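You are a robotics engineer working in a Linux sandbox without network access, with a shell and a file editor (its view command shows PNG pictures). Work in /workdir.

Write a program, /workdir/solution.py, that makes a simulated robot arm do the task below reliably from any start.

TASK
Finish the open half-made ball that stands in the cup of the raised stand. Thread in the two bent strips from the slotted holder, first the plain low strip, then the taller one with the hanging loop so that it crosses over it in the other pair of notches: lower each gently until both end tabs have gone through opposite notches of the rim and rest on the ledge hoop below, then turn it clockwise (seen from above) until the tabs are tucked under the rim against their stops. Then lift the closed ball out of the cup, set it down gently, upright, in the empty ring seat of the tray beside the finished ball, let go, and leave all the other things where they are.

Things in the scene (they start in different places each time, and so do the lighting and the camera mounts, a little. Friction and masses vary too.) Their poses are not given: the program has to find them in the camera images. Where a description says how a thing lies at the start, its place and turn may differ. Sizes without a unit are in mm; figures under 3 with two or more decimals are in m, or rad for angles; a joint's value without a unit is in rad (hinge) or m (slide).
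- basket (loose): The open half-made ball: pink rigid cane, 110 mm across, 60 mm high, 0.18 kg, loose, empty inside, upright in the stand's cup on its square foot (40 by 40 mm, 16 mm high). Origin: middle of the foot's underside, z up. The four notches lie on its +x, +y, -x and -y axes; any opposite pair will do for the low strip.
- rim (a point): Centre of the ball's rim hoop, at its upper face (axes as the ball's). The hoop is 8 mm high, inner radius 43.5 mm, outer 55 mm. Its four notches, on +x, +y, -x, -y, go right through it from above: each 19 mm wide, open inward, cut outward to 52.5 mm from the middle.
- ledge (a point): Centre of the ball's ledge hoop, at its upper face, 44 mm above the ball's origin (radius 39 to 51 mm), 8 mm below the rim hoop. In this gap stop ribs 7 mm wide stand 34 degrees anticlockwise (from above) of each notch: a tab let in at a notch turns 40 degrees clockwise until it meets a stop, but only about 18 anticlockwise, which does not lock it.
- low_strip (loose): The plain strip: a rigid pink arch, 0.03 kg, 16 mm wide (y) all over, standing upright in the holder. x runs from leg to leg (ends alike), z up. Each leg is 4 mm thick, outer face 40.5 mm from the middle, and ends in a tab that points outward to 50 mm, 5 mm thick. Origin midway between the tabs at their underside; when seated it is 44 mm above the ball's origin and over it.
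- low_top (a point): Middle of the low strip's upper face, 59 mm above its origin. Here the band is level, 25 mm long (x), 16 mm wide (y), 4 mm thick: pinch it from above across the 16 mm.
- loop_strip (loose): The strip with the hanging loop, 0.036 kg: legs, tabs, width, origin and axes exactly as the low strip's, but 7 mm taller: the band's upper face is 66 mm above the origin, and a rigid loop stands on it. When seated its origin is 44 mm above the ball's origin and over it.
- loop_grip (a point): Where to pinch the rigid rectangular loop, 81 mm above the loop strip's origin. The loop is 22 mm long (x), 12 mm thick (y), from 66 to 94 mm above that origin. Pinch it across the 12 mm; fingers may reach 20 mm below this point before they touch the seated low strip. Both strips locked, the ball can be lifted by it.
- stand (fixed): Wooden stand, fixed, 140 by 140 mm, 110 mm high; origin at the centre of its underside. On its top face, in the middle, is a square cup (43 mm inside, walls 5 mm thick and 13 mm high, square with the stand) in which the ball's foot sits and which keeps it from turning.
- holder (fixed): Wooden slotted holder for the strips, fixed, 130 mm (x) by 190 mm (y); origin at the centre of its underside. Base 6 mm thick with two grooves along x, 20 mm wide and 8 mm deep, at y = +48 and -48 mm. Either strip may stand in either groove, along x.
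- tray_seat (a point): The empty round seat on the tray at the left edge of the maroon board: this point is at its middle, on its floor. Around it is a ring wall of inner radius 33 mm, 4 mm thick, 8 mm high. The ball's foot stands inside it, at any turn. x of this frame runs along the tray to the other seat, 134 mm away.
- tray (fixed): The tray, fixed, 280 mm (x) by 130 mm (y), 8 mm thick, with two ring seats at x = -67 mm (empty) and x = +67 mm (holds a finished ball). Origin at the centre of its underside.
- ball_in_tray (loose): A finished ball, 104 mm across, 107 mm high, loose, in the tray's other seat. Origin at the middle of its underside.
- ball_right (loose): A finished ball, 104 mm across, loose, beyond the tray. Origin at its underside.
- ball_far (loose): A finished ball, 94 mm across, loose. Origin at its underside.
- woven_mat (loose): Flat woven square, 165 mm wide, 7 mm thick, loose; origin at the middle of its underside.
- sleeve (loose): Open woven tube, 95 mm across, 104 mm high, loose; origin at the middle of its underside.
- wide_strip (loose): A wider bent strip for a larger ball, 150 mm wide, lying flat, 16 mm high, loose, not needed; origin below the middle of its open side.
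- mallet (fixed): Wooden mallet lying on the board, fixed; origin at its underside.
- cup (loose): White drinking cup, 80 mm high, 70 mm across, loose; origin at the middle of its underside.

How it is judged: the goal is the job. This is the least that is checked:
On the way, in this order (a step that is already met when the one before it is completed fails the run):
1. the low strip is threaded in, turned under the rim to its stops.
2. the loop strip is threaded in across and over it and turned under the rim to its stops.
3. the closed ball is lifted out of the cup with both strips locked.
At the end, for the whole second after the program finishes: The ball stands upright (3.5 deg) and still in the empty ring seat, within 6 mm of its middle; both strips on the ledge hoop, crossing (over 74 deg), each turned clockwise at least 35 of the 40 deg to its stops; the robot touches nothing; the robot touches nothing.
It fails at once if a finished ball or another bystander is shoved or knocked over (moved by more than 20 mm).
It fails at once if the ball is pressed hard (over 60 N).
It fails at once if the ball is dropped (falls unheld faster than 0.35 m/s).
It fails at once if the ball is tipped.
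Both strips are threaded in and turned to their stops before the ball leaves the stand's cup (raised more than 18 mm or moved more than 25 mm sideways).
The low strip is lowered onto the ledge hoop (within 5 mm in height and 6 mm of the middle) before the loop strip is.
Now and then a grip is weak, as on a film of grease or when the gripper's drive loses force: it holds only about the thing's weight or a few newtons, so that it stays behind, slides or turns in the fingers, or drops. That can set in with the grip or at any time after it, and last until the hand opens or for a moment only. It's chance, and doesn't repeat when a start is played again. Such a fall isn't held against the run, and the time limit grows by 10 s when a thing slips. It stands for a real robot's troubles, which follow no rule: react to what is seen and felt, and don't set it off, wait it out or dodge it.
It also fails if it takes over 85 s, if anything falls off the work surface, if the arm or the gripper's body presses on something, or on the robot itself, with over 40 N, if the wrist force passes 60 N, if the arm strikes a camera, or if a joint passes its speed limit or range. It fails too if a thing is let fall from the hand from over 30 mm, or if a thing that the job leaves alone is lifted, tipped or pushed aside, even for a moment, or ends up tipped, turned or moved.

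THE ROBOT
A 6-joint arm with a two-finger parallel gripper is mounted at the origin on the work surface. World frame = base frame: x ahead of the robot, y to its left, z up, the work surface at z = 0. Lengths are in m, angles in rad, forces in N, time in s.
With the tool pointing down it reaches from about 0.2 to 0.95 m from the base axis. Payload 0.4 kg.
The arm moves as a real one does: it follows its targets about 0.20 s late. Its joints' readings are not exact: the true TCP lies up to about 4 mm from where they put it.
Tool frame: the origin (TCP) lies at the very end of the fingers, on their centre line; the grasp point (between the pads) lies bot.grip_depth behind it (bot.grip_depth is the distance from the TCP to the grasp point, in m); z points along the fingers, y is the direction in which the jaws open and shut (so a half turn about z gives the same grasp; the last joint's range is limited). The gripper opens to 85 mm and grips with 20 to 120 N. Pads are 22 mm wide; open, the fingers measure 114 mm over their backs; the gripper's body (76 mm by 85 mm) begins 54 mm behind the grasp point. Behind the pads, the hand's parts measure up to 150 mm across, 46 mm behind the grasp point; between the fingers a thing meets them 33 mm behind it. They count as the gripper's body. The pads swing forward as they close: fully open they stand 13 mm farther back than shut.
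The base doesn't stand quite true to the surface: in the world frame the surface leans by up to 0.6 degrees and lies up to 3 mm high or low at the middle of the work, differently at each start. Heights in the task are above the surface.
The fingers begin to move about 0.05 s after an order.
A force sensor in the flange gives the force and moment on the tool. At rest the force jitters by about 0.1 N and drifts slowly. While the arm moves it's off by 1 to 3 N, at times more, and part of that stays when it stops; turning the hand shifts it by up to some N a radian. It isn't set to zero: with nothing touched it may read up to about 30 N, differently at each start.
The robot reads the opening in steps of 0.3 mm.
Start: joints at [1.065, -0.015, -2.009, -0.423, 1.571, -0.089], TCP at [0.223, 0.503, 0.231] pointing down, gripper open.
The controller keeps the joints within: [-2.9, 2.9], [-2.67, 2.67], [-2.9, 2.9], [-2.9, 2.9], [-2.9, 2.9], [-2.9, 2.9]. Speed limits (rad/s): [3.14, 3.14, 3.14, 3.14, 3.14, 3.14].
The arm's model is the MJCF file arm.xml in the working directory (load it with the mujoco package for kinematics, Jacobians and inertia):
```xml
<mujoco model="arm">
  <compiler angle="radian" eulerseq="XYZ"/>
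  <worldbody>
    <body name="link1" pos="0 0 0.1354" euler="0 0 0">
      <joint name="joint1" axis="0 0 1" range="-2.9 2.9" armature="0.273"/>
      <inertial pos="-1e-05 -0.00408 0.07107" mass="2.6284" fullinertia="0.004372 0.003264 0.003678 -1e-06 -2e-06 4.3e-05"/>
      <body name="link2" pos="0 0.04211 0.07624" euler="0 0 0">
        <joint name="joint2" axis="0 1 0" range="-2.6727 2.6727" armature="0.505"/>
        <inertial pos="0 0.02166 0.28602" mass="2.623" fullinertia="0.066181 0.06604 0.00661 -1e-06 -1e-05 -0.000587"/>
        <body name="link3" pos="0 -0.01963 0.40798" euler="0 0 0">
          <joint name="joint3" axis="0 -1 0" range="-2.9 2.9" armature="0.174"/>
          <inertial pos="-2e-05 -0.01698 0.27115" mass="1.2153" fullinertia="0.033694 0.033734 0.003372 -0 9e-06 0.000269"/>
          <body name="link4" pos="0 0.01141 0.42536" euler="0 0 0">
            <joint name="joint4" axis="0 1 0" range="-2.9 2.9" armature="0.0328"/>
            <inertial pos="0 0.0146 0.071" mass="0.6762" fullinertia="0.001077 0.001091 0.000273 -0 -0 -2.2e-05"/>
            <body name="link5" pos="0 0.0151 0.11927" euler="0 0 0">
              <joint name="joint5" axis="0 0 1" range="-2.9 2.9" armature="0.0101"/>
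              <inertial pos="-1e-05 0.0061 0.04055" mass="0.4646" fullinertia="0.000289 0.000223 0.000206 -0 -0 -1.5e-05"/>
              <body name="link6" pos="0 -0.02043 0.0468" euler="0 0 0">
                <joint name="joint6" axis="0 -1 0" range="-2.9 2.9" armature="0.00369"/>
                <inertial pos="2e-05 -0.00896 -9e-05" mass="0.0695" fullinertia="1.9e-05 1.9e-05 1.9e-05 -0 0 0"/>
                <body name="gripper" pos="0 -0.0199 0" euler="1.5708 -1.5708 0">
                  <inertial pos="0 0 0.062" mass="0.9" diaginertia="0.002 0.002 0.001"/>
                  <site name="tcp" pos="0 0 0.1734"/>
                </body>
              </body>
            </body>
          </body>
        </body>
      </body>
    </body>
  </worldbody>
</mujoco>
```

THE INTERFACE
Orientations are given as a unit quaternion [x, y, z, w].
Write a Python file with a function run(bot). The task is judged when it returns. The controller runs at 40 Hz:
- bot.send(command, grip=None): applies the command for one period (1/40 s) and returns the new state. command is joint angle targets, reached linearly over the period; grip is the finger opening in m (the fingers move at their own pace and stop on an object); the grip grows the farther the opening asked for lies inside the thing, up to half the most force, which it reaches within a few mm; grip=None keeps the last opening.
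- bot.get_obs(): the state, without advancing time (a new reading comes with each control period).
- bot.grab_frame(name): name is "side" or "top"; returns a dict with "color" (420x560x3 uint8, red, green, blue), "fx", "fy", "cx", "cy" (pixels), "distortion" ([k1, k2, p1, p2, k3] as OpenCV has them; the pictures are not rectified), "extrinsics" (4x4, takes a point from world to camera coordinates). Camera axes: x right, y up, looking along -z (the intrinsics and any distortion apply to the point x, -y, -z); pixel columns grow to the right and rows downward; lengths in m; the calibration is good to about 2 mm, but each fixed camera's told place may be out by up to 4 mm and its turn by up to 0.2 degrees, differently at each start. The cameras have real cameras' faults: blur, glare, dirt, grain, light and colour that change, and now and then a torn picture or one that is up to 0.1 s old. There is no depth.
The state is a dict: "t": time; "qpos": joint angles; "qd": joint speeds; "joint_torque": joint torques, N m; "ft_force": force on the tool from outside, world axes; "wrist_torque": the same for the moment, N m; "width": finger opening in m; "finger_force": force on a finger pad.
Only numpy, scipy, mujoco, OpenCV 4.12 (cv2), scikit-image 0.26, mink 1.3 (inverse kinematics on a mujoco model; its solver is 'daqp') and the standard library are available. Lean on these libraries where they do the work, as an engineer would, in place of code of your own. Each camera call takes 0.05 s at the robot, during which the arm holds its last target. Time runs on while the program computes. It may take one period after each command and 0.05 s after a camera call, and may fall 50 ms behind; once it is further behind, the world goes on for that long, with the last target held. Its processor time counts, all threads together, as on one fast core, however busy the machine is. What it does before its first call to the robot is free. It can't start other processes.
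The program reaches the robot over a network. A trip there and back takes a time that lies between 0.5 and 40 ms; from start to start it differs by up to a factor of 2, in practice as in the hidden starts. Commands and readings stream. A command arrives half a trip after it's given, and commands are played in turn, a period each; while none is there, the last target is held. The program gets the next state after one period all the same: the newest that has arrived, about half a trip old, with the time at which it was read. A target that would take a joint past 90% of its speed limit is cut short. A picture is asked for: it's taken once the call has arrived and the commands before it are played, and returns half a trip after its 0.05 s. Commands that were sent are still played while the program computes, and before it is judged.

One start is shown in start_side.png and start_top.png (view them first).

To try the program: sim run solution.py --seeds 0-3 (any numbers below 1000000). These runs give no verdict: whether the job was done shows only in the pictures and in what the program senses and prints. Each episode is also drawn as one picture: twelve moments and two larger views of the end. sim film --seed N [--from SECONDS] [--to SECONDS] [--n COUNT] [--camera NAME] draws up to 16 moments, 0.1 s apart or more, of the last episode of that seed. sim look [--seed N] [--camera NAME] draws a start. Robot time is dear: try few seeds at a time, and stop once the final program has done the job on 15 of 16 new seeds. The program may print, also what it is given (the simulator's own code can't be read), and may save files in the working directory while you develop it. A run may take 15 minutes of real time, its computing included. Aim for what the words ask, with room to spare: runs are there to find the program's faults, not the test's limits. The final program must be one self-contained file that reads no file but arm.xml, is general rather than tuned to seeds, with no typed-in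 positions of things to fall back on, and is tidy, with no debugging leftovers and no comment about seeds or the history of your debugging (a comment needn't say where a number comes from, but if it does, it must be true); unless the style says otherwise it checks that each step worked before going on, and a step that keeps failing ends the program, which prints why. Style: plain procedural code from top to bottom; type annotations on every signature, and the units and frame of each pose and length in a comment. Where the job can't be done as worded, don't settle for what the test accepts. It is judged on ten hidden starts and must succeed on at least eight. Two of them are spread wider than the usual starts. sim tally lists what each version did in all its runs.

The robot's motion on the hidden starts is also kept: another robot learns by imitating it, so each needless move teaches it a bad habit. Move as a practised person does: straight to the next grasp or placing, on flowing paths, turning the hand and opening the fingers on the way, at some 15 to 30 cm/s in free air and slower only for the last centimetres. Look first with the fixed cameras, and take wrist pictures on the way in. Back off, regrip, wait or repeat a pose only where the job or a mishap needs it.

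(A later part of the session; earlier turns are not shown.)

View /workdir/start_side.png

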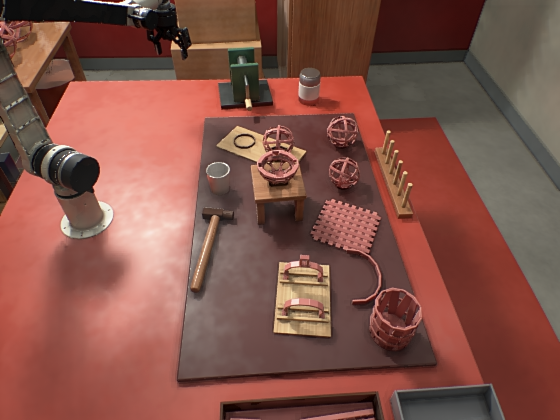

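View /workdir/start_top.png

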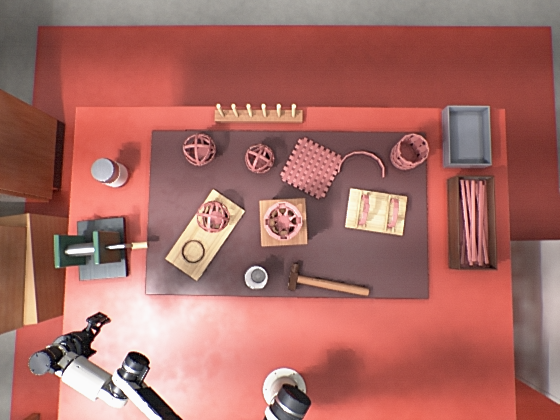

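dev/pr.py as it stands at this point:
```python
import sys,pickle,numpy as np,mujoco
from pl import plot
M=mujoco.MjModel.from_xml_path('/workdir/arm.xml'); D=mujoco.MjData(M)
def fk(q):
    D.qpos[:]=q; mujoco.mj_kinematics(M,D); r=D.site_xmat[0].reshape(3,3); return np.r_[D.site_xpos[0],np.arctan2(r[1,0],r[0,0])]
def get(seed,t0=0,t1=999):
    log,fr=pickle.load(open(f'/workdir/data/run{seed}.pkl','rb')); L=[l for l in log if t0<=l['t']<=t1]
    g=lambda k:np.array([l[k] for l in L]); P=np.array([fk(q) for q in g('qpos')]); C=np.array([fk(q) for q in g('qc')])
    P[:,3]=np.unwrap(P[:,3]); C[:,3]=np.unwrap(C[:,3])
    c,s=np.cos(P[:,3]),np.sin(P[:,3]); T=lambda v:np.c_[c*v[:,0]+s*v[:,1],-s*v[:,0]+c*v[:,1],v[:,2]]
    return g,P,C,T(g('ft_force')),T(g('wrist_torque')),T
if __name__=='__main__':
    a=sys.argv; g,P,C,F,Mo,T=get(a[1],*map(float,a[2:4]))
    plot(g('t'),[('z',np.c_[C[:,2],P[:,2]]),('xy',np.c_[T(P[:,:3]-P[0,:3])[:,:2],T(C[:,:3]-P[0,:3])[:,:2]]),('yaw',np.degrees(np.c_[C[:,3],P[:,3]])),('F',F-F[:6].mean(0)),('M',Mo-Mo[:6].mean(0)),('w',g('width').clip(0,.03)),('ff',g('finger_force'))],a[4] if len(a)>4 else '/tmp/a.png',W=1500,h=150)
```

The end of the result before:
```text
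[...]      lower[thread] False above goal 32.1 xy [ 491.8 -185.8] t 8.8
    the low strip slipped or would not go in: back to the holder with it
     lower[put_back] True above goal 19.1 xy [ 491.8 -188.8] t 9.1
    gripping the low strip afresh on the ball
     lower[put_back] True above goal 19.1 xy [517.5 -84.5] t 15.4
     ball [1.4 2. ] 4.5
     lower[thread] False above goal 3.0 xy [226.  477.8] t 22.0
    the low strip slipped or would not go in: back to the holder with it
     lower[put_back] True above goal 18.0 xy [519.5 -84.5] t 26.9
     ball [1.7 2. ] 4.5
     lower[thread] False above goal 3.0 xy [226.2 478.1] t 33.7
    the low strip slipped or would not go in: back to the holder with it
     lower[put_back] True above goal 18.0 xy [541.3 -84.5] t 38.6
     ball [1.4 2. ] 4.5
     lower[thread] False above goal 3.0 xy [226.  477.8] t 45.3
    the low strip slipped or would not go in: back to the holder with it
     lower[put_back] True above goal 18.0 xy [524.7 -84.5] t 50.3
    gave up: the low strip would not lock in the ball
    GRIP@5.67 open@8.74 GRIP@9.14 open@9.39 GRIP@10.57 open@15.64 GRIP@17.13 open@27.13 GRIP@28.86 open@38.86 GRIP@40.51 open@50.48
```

```bash
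cd /workdir; sim film --seed 21 --from 22 --to 30 --n 12; sim film --seed 22 --from 8.5 --to 14 --n 12; cd dev; python pr.py 21 21 34 /tmp/a.png; python pr.py 20 39.5 44 /tmp/b.png; python pr.py 22 8 23 /tmp/c.png; cd ..; python -c "
import cv2,numpy as np,glob,os
for s,o in ((21,'d'),(22,'e')):
    f=max(glob.glob(f'pics/part_*_{s}.png'),key=os.path.getmtime); im=cv2.imread(f); print(im.shape)
    h,w=(225,300) if im.shape[0]%225==0 and im.shape[0]<1000 else (300,400)
    T=[cv2.resize(im[r:r+h,c:c+w][int(h*.25):int(h*.9),int(w*.35):int(w*.65)],None,fx=3.3,fy=3.3,interpolation=cv2.INTER_CUBIC) for r in range(0,im.shape[0],h) for c in range(0,im.shape[1],w)]
    cv2.imwrite(f'/tmp/{o}.png',np.vstack([np.hstack(T[:6]),np.hstack(T[6:12])]))
"; python -c "
import cv2,numpy as np
cv2.imwrite('/tmp/abc.png',np.hstack([cv2.resize(cv2.imread(f'/tmp/{k}.png'),(660,1050),interpolation=cv2.INTER_AREA) for k in 'abc']))"
```

View /tmp/d.png

View /tmp/e.png

View /tmp/a.png

View /tmp/b.png

View /tmp/c.png

```text
picture: /workdir/pics/part_6_21.png
picture: /workdir/pics/part_7_22.png
(675, 1200, 3)
(675, 1200, 3)
```

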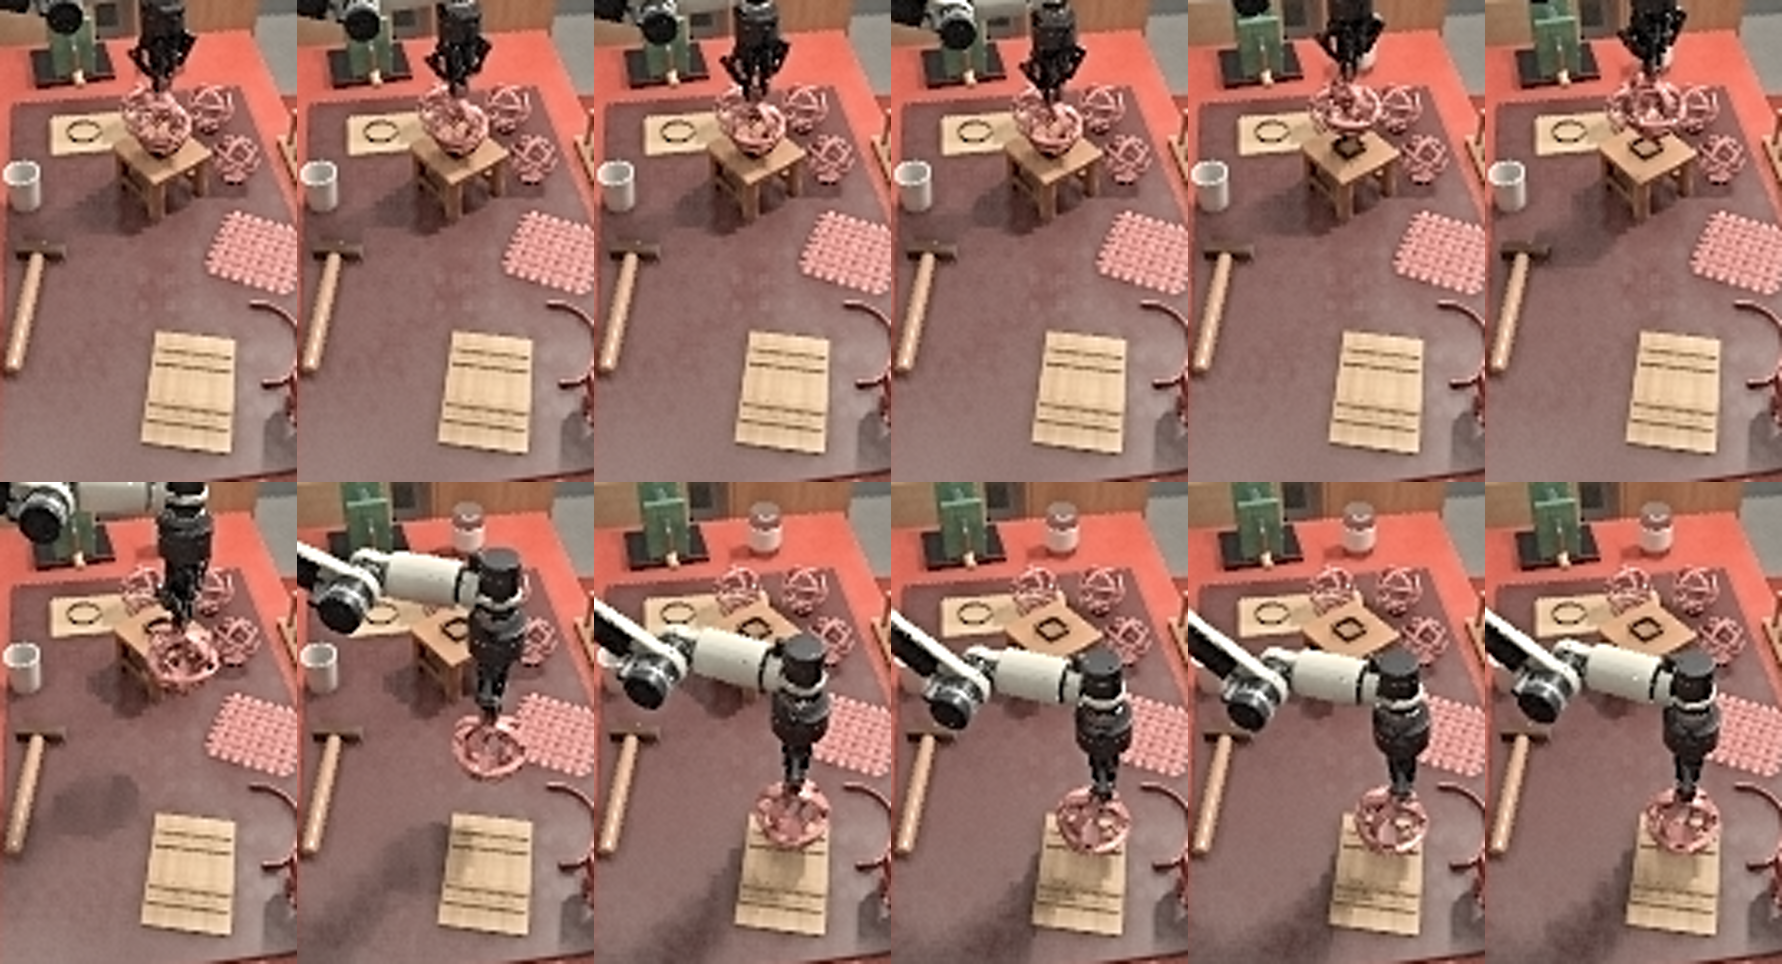

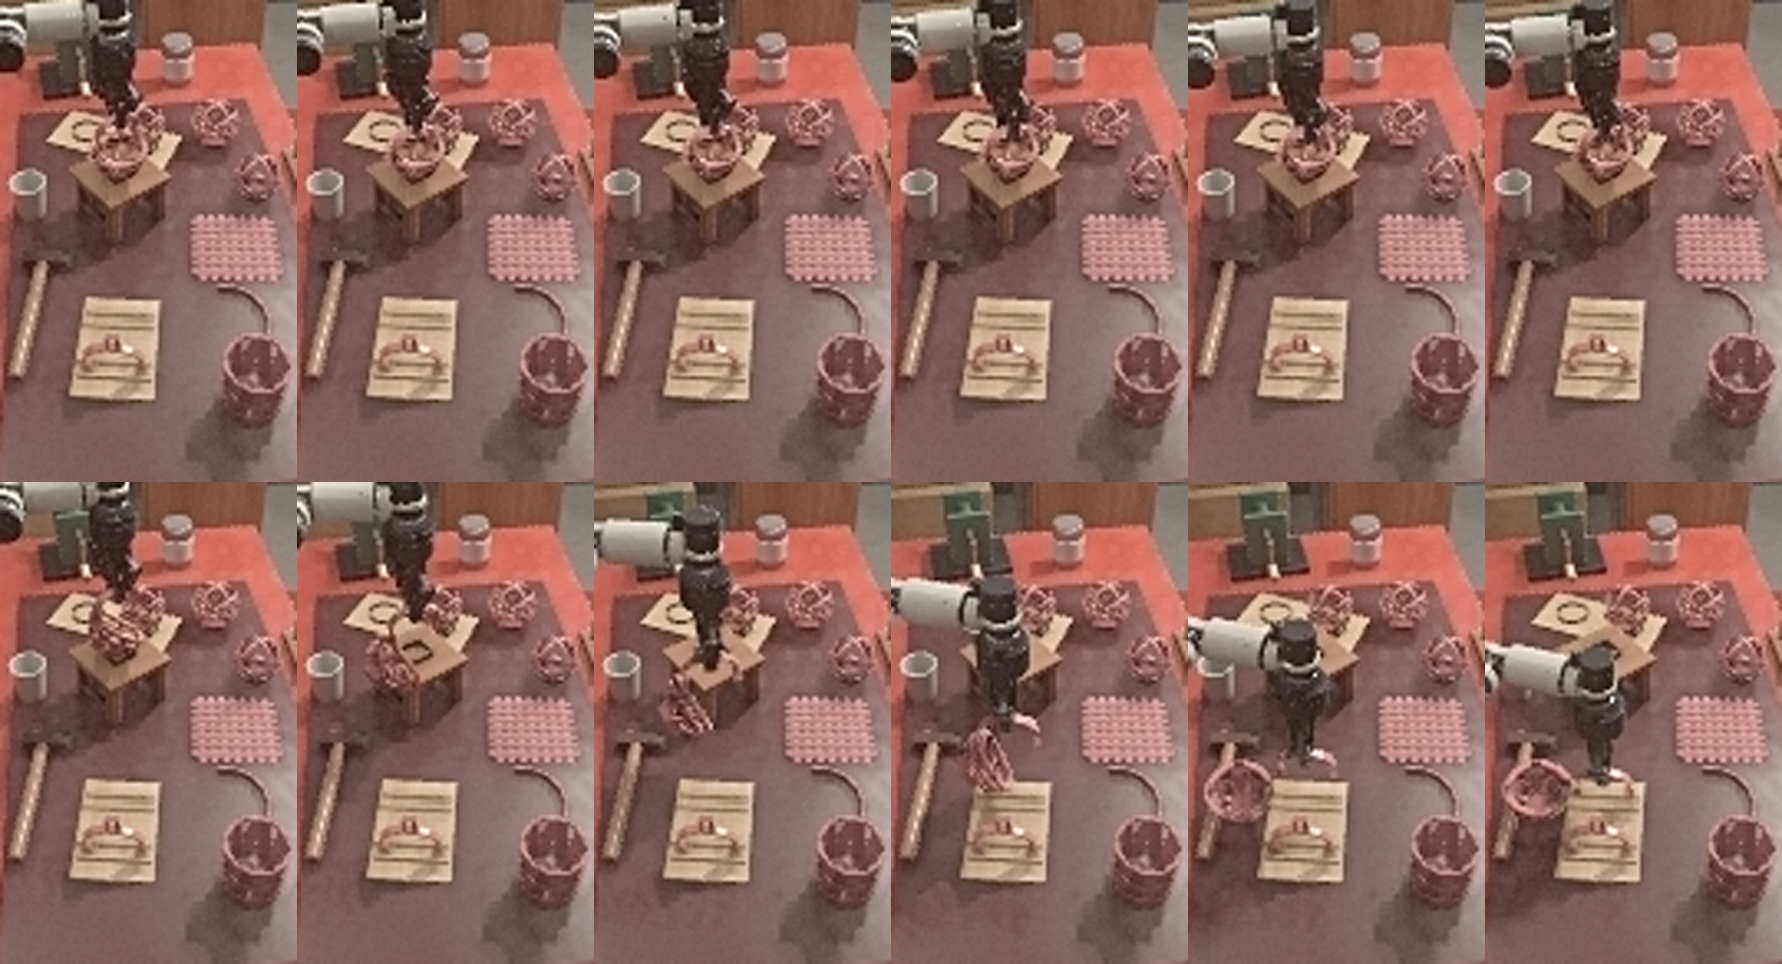

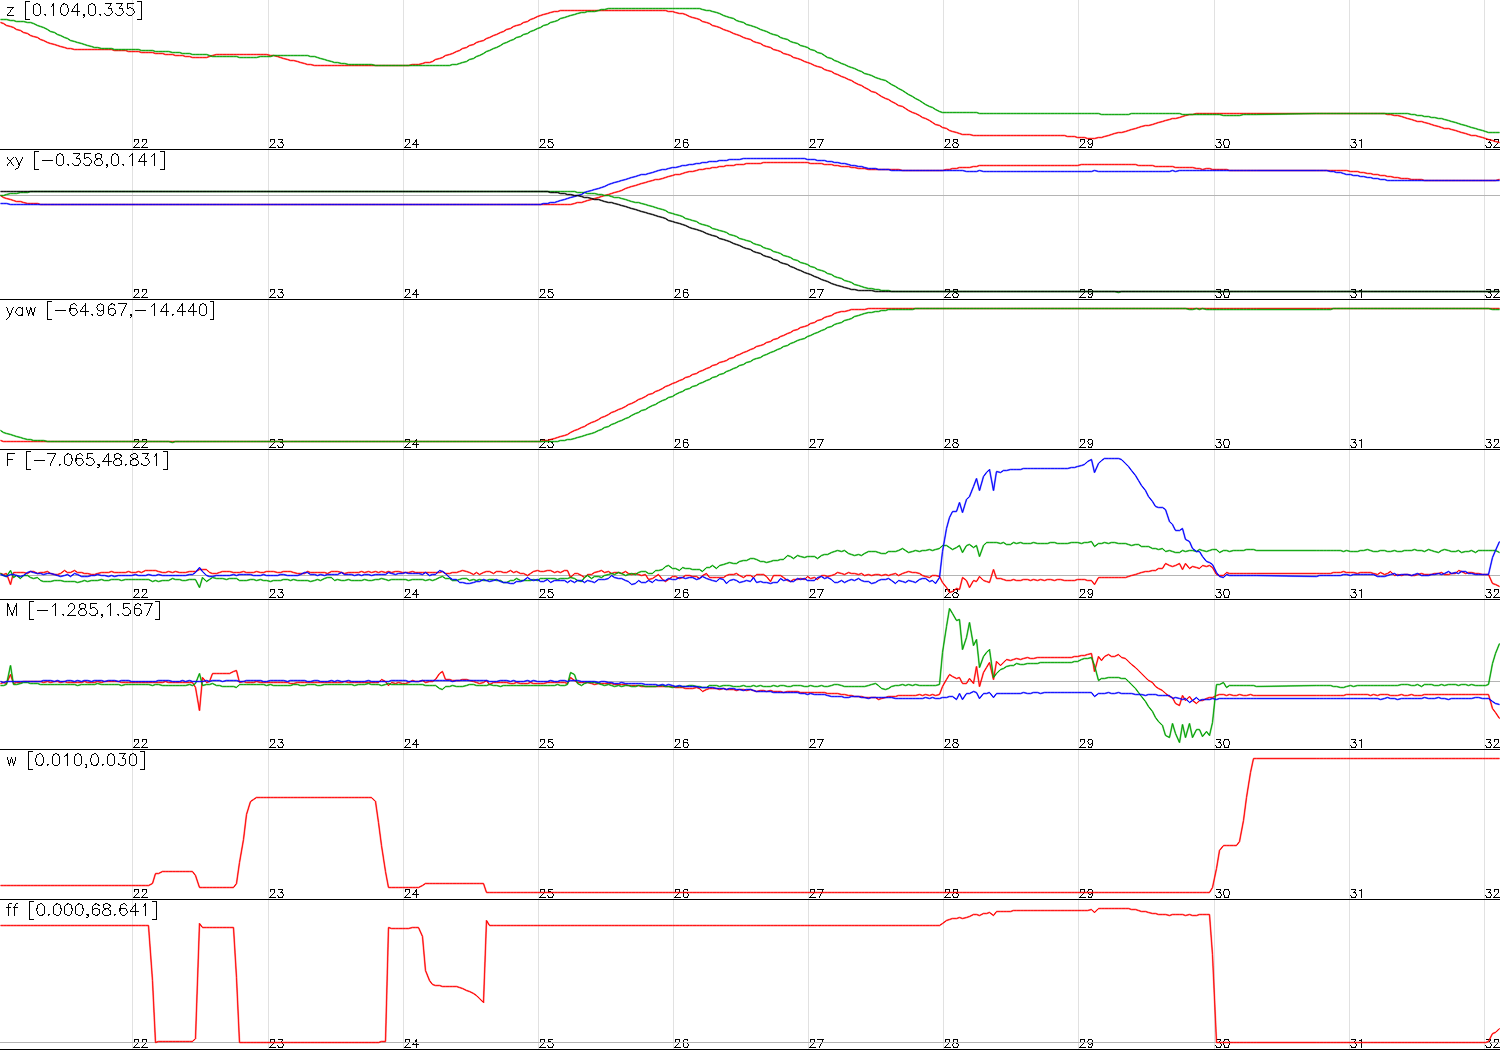

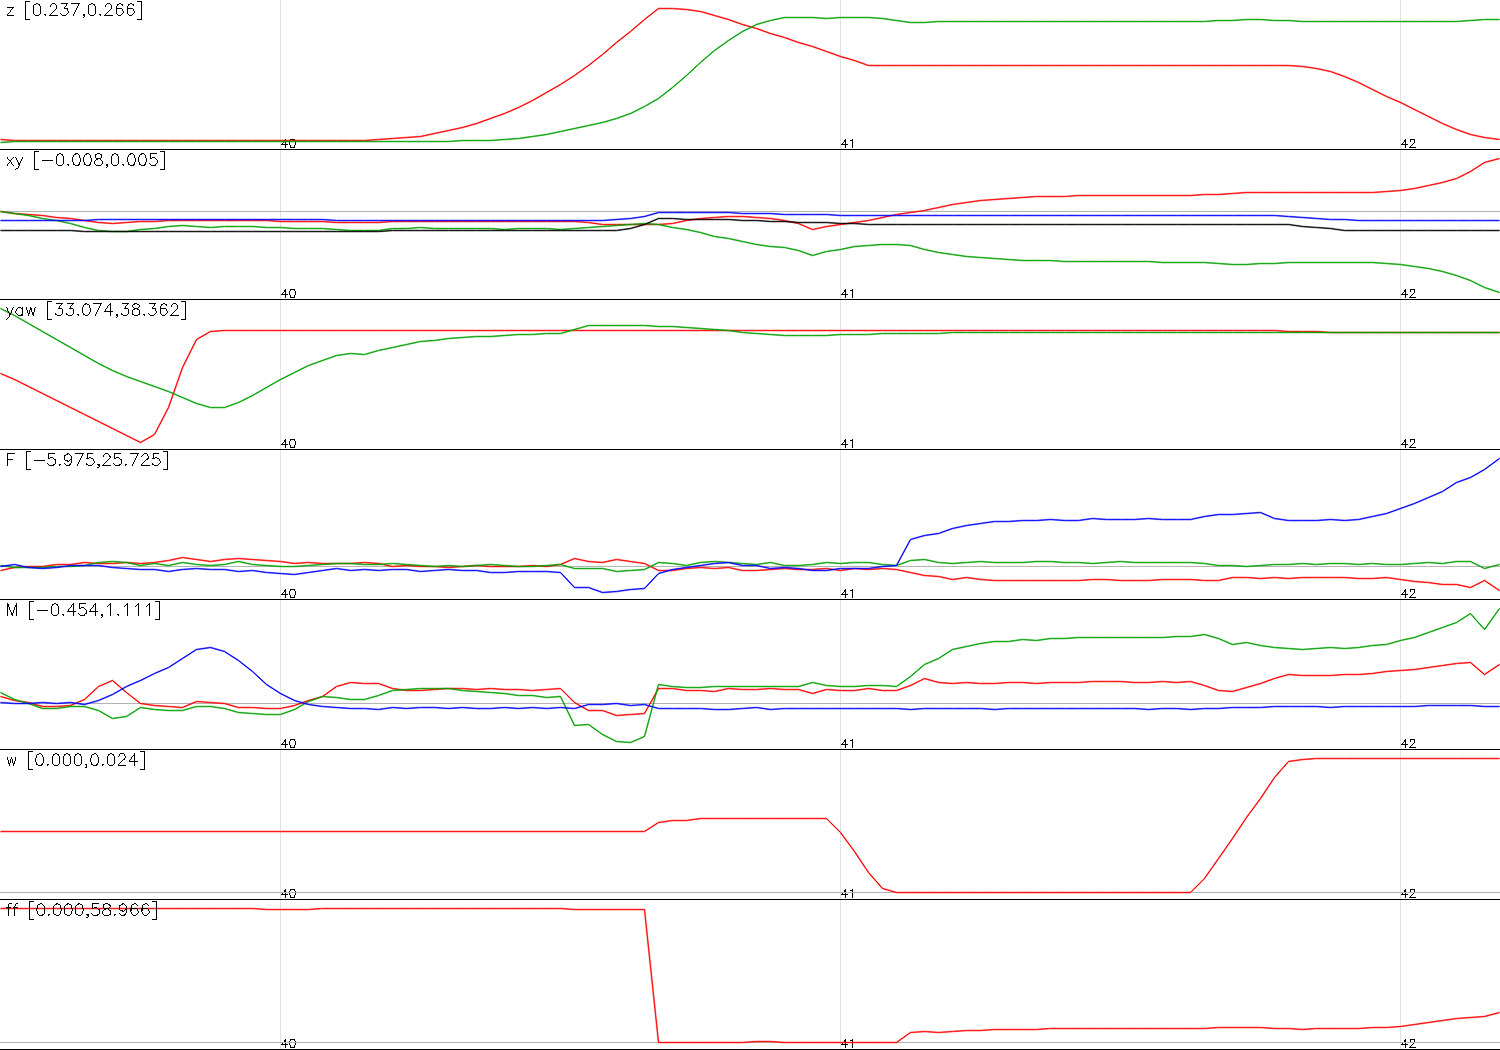

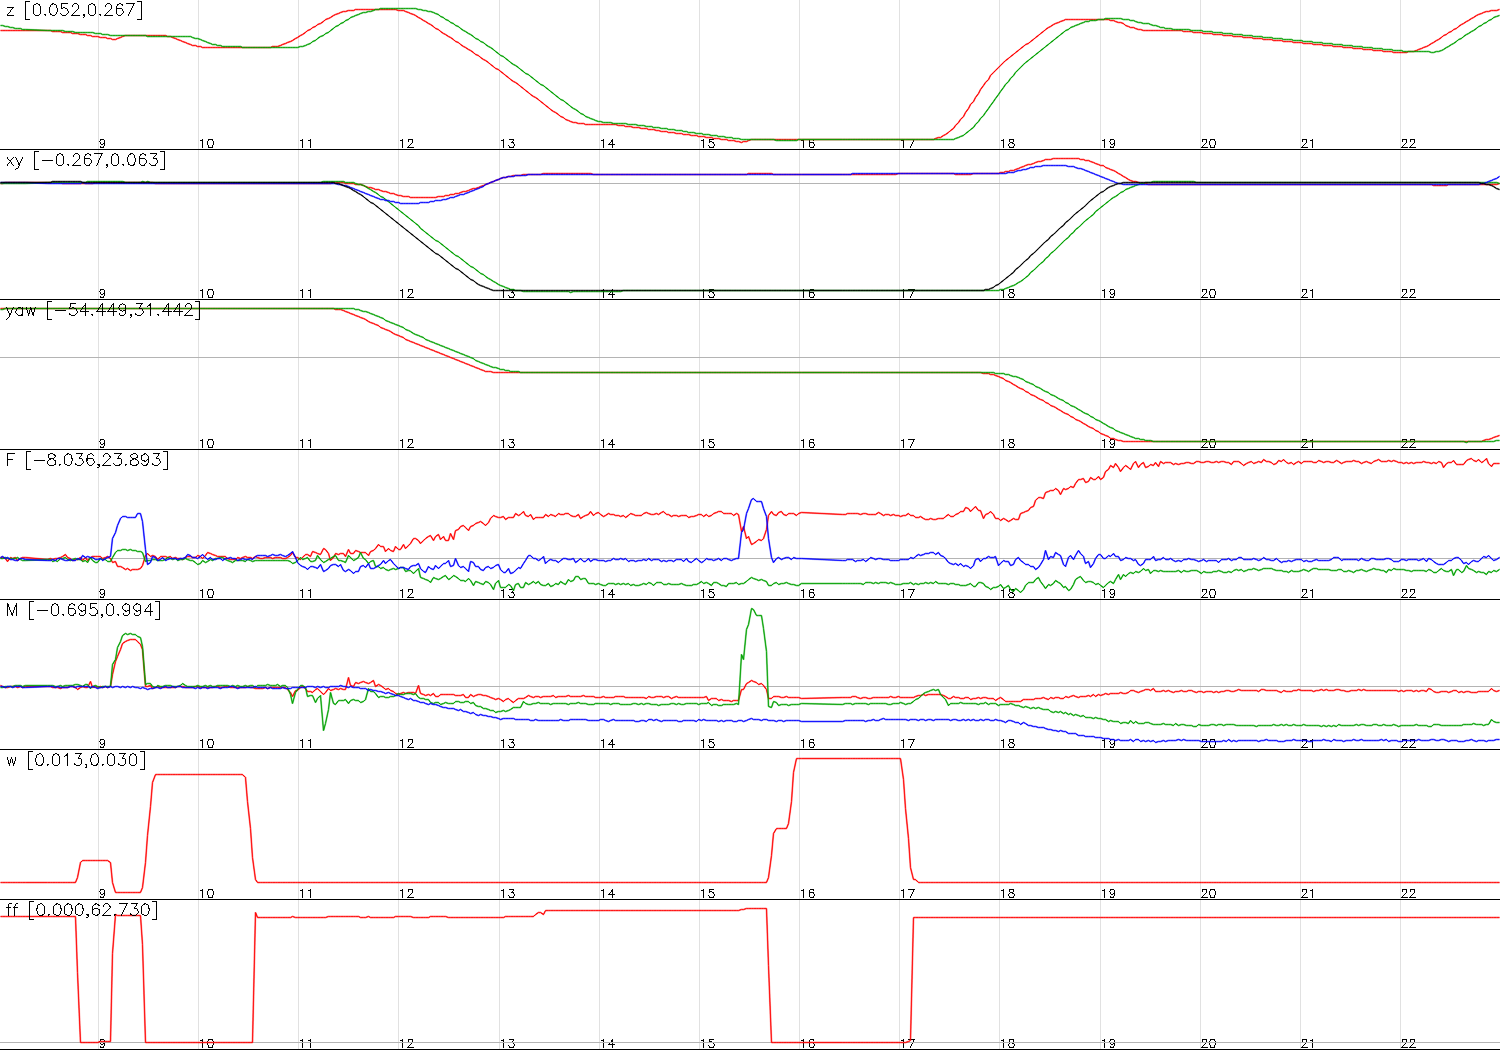

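```bash
cd /workdir/dev; python -c "
from pr import *
g,P,C,F,Mo,T=get(16,29,46)
d=lambda X:T(X[:,:3]-C[0,:3])*1e3
plot(g('t'),[('z',np.c_[C[:,2],P[:,2]]),('x',np.c_[d(C)[:,0],d(P)[:,0]]),('y',np.c_[d(C)[:,1],d(P)[:,1]]),('yaw',np.degrees(np.c_[C[:,3],P[:,3]])),('F',F-F[:6].mean(0)),('M',Mo-Mo[:6].mean(0))],'/tmp/a.png',W=1900,h=200)"
```

View /tmp/a.png

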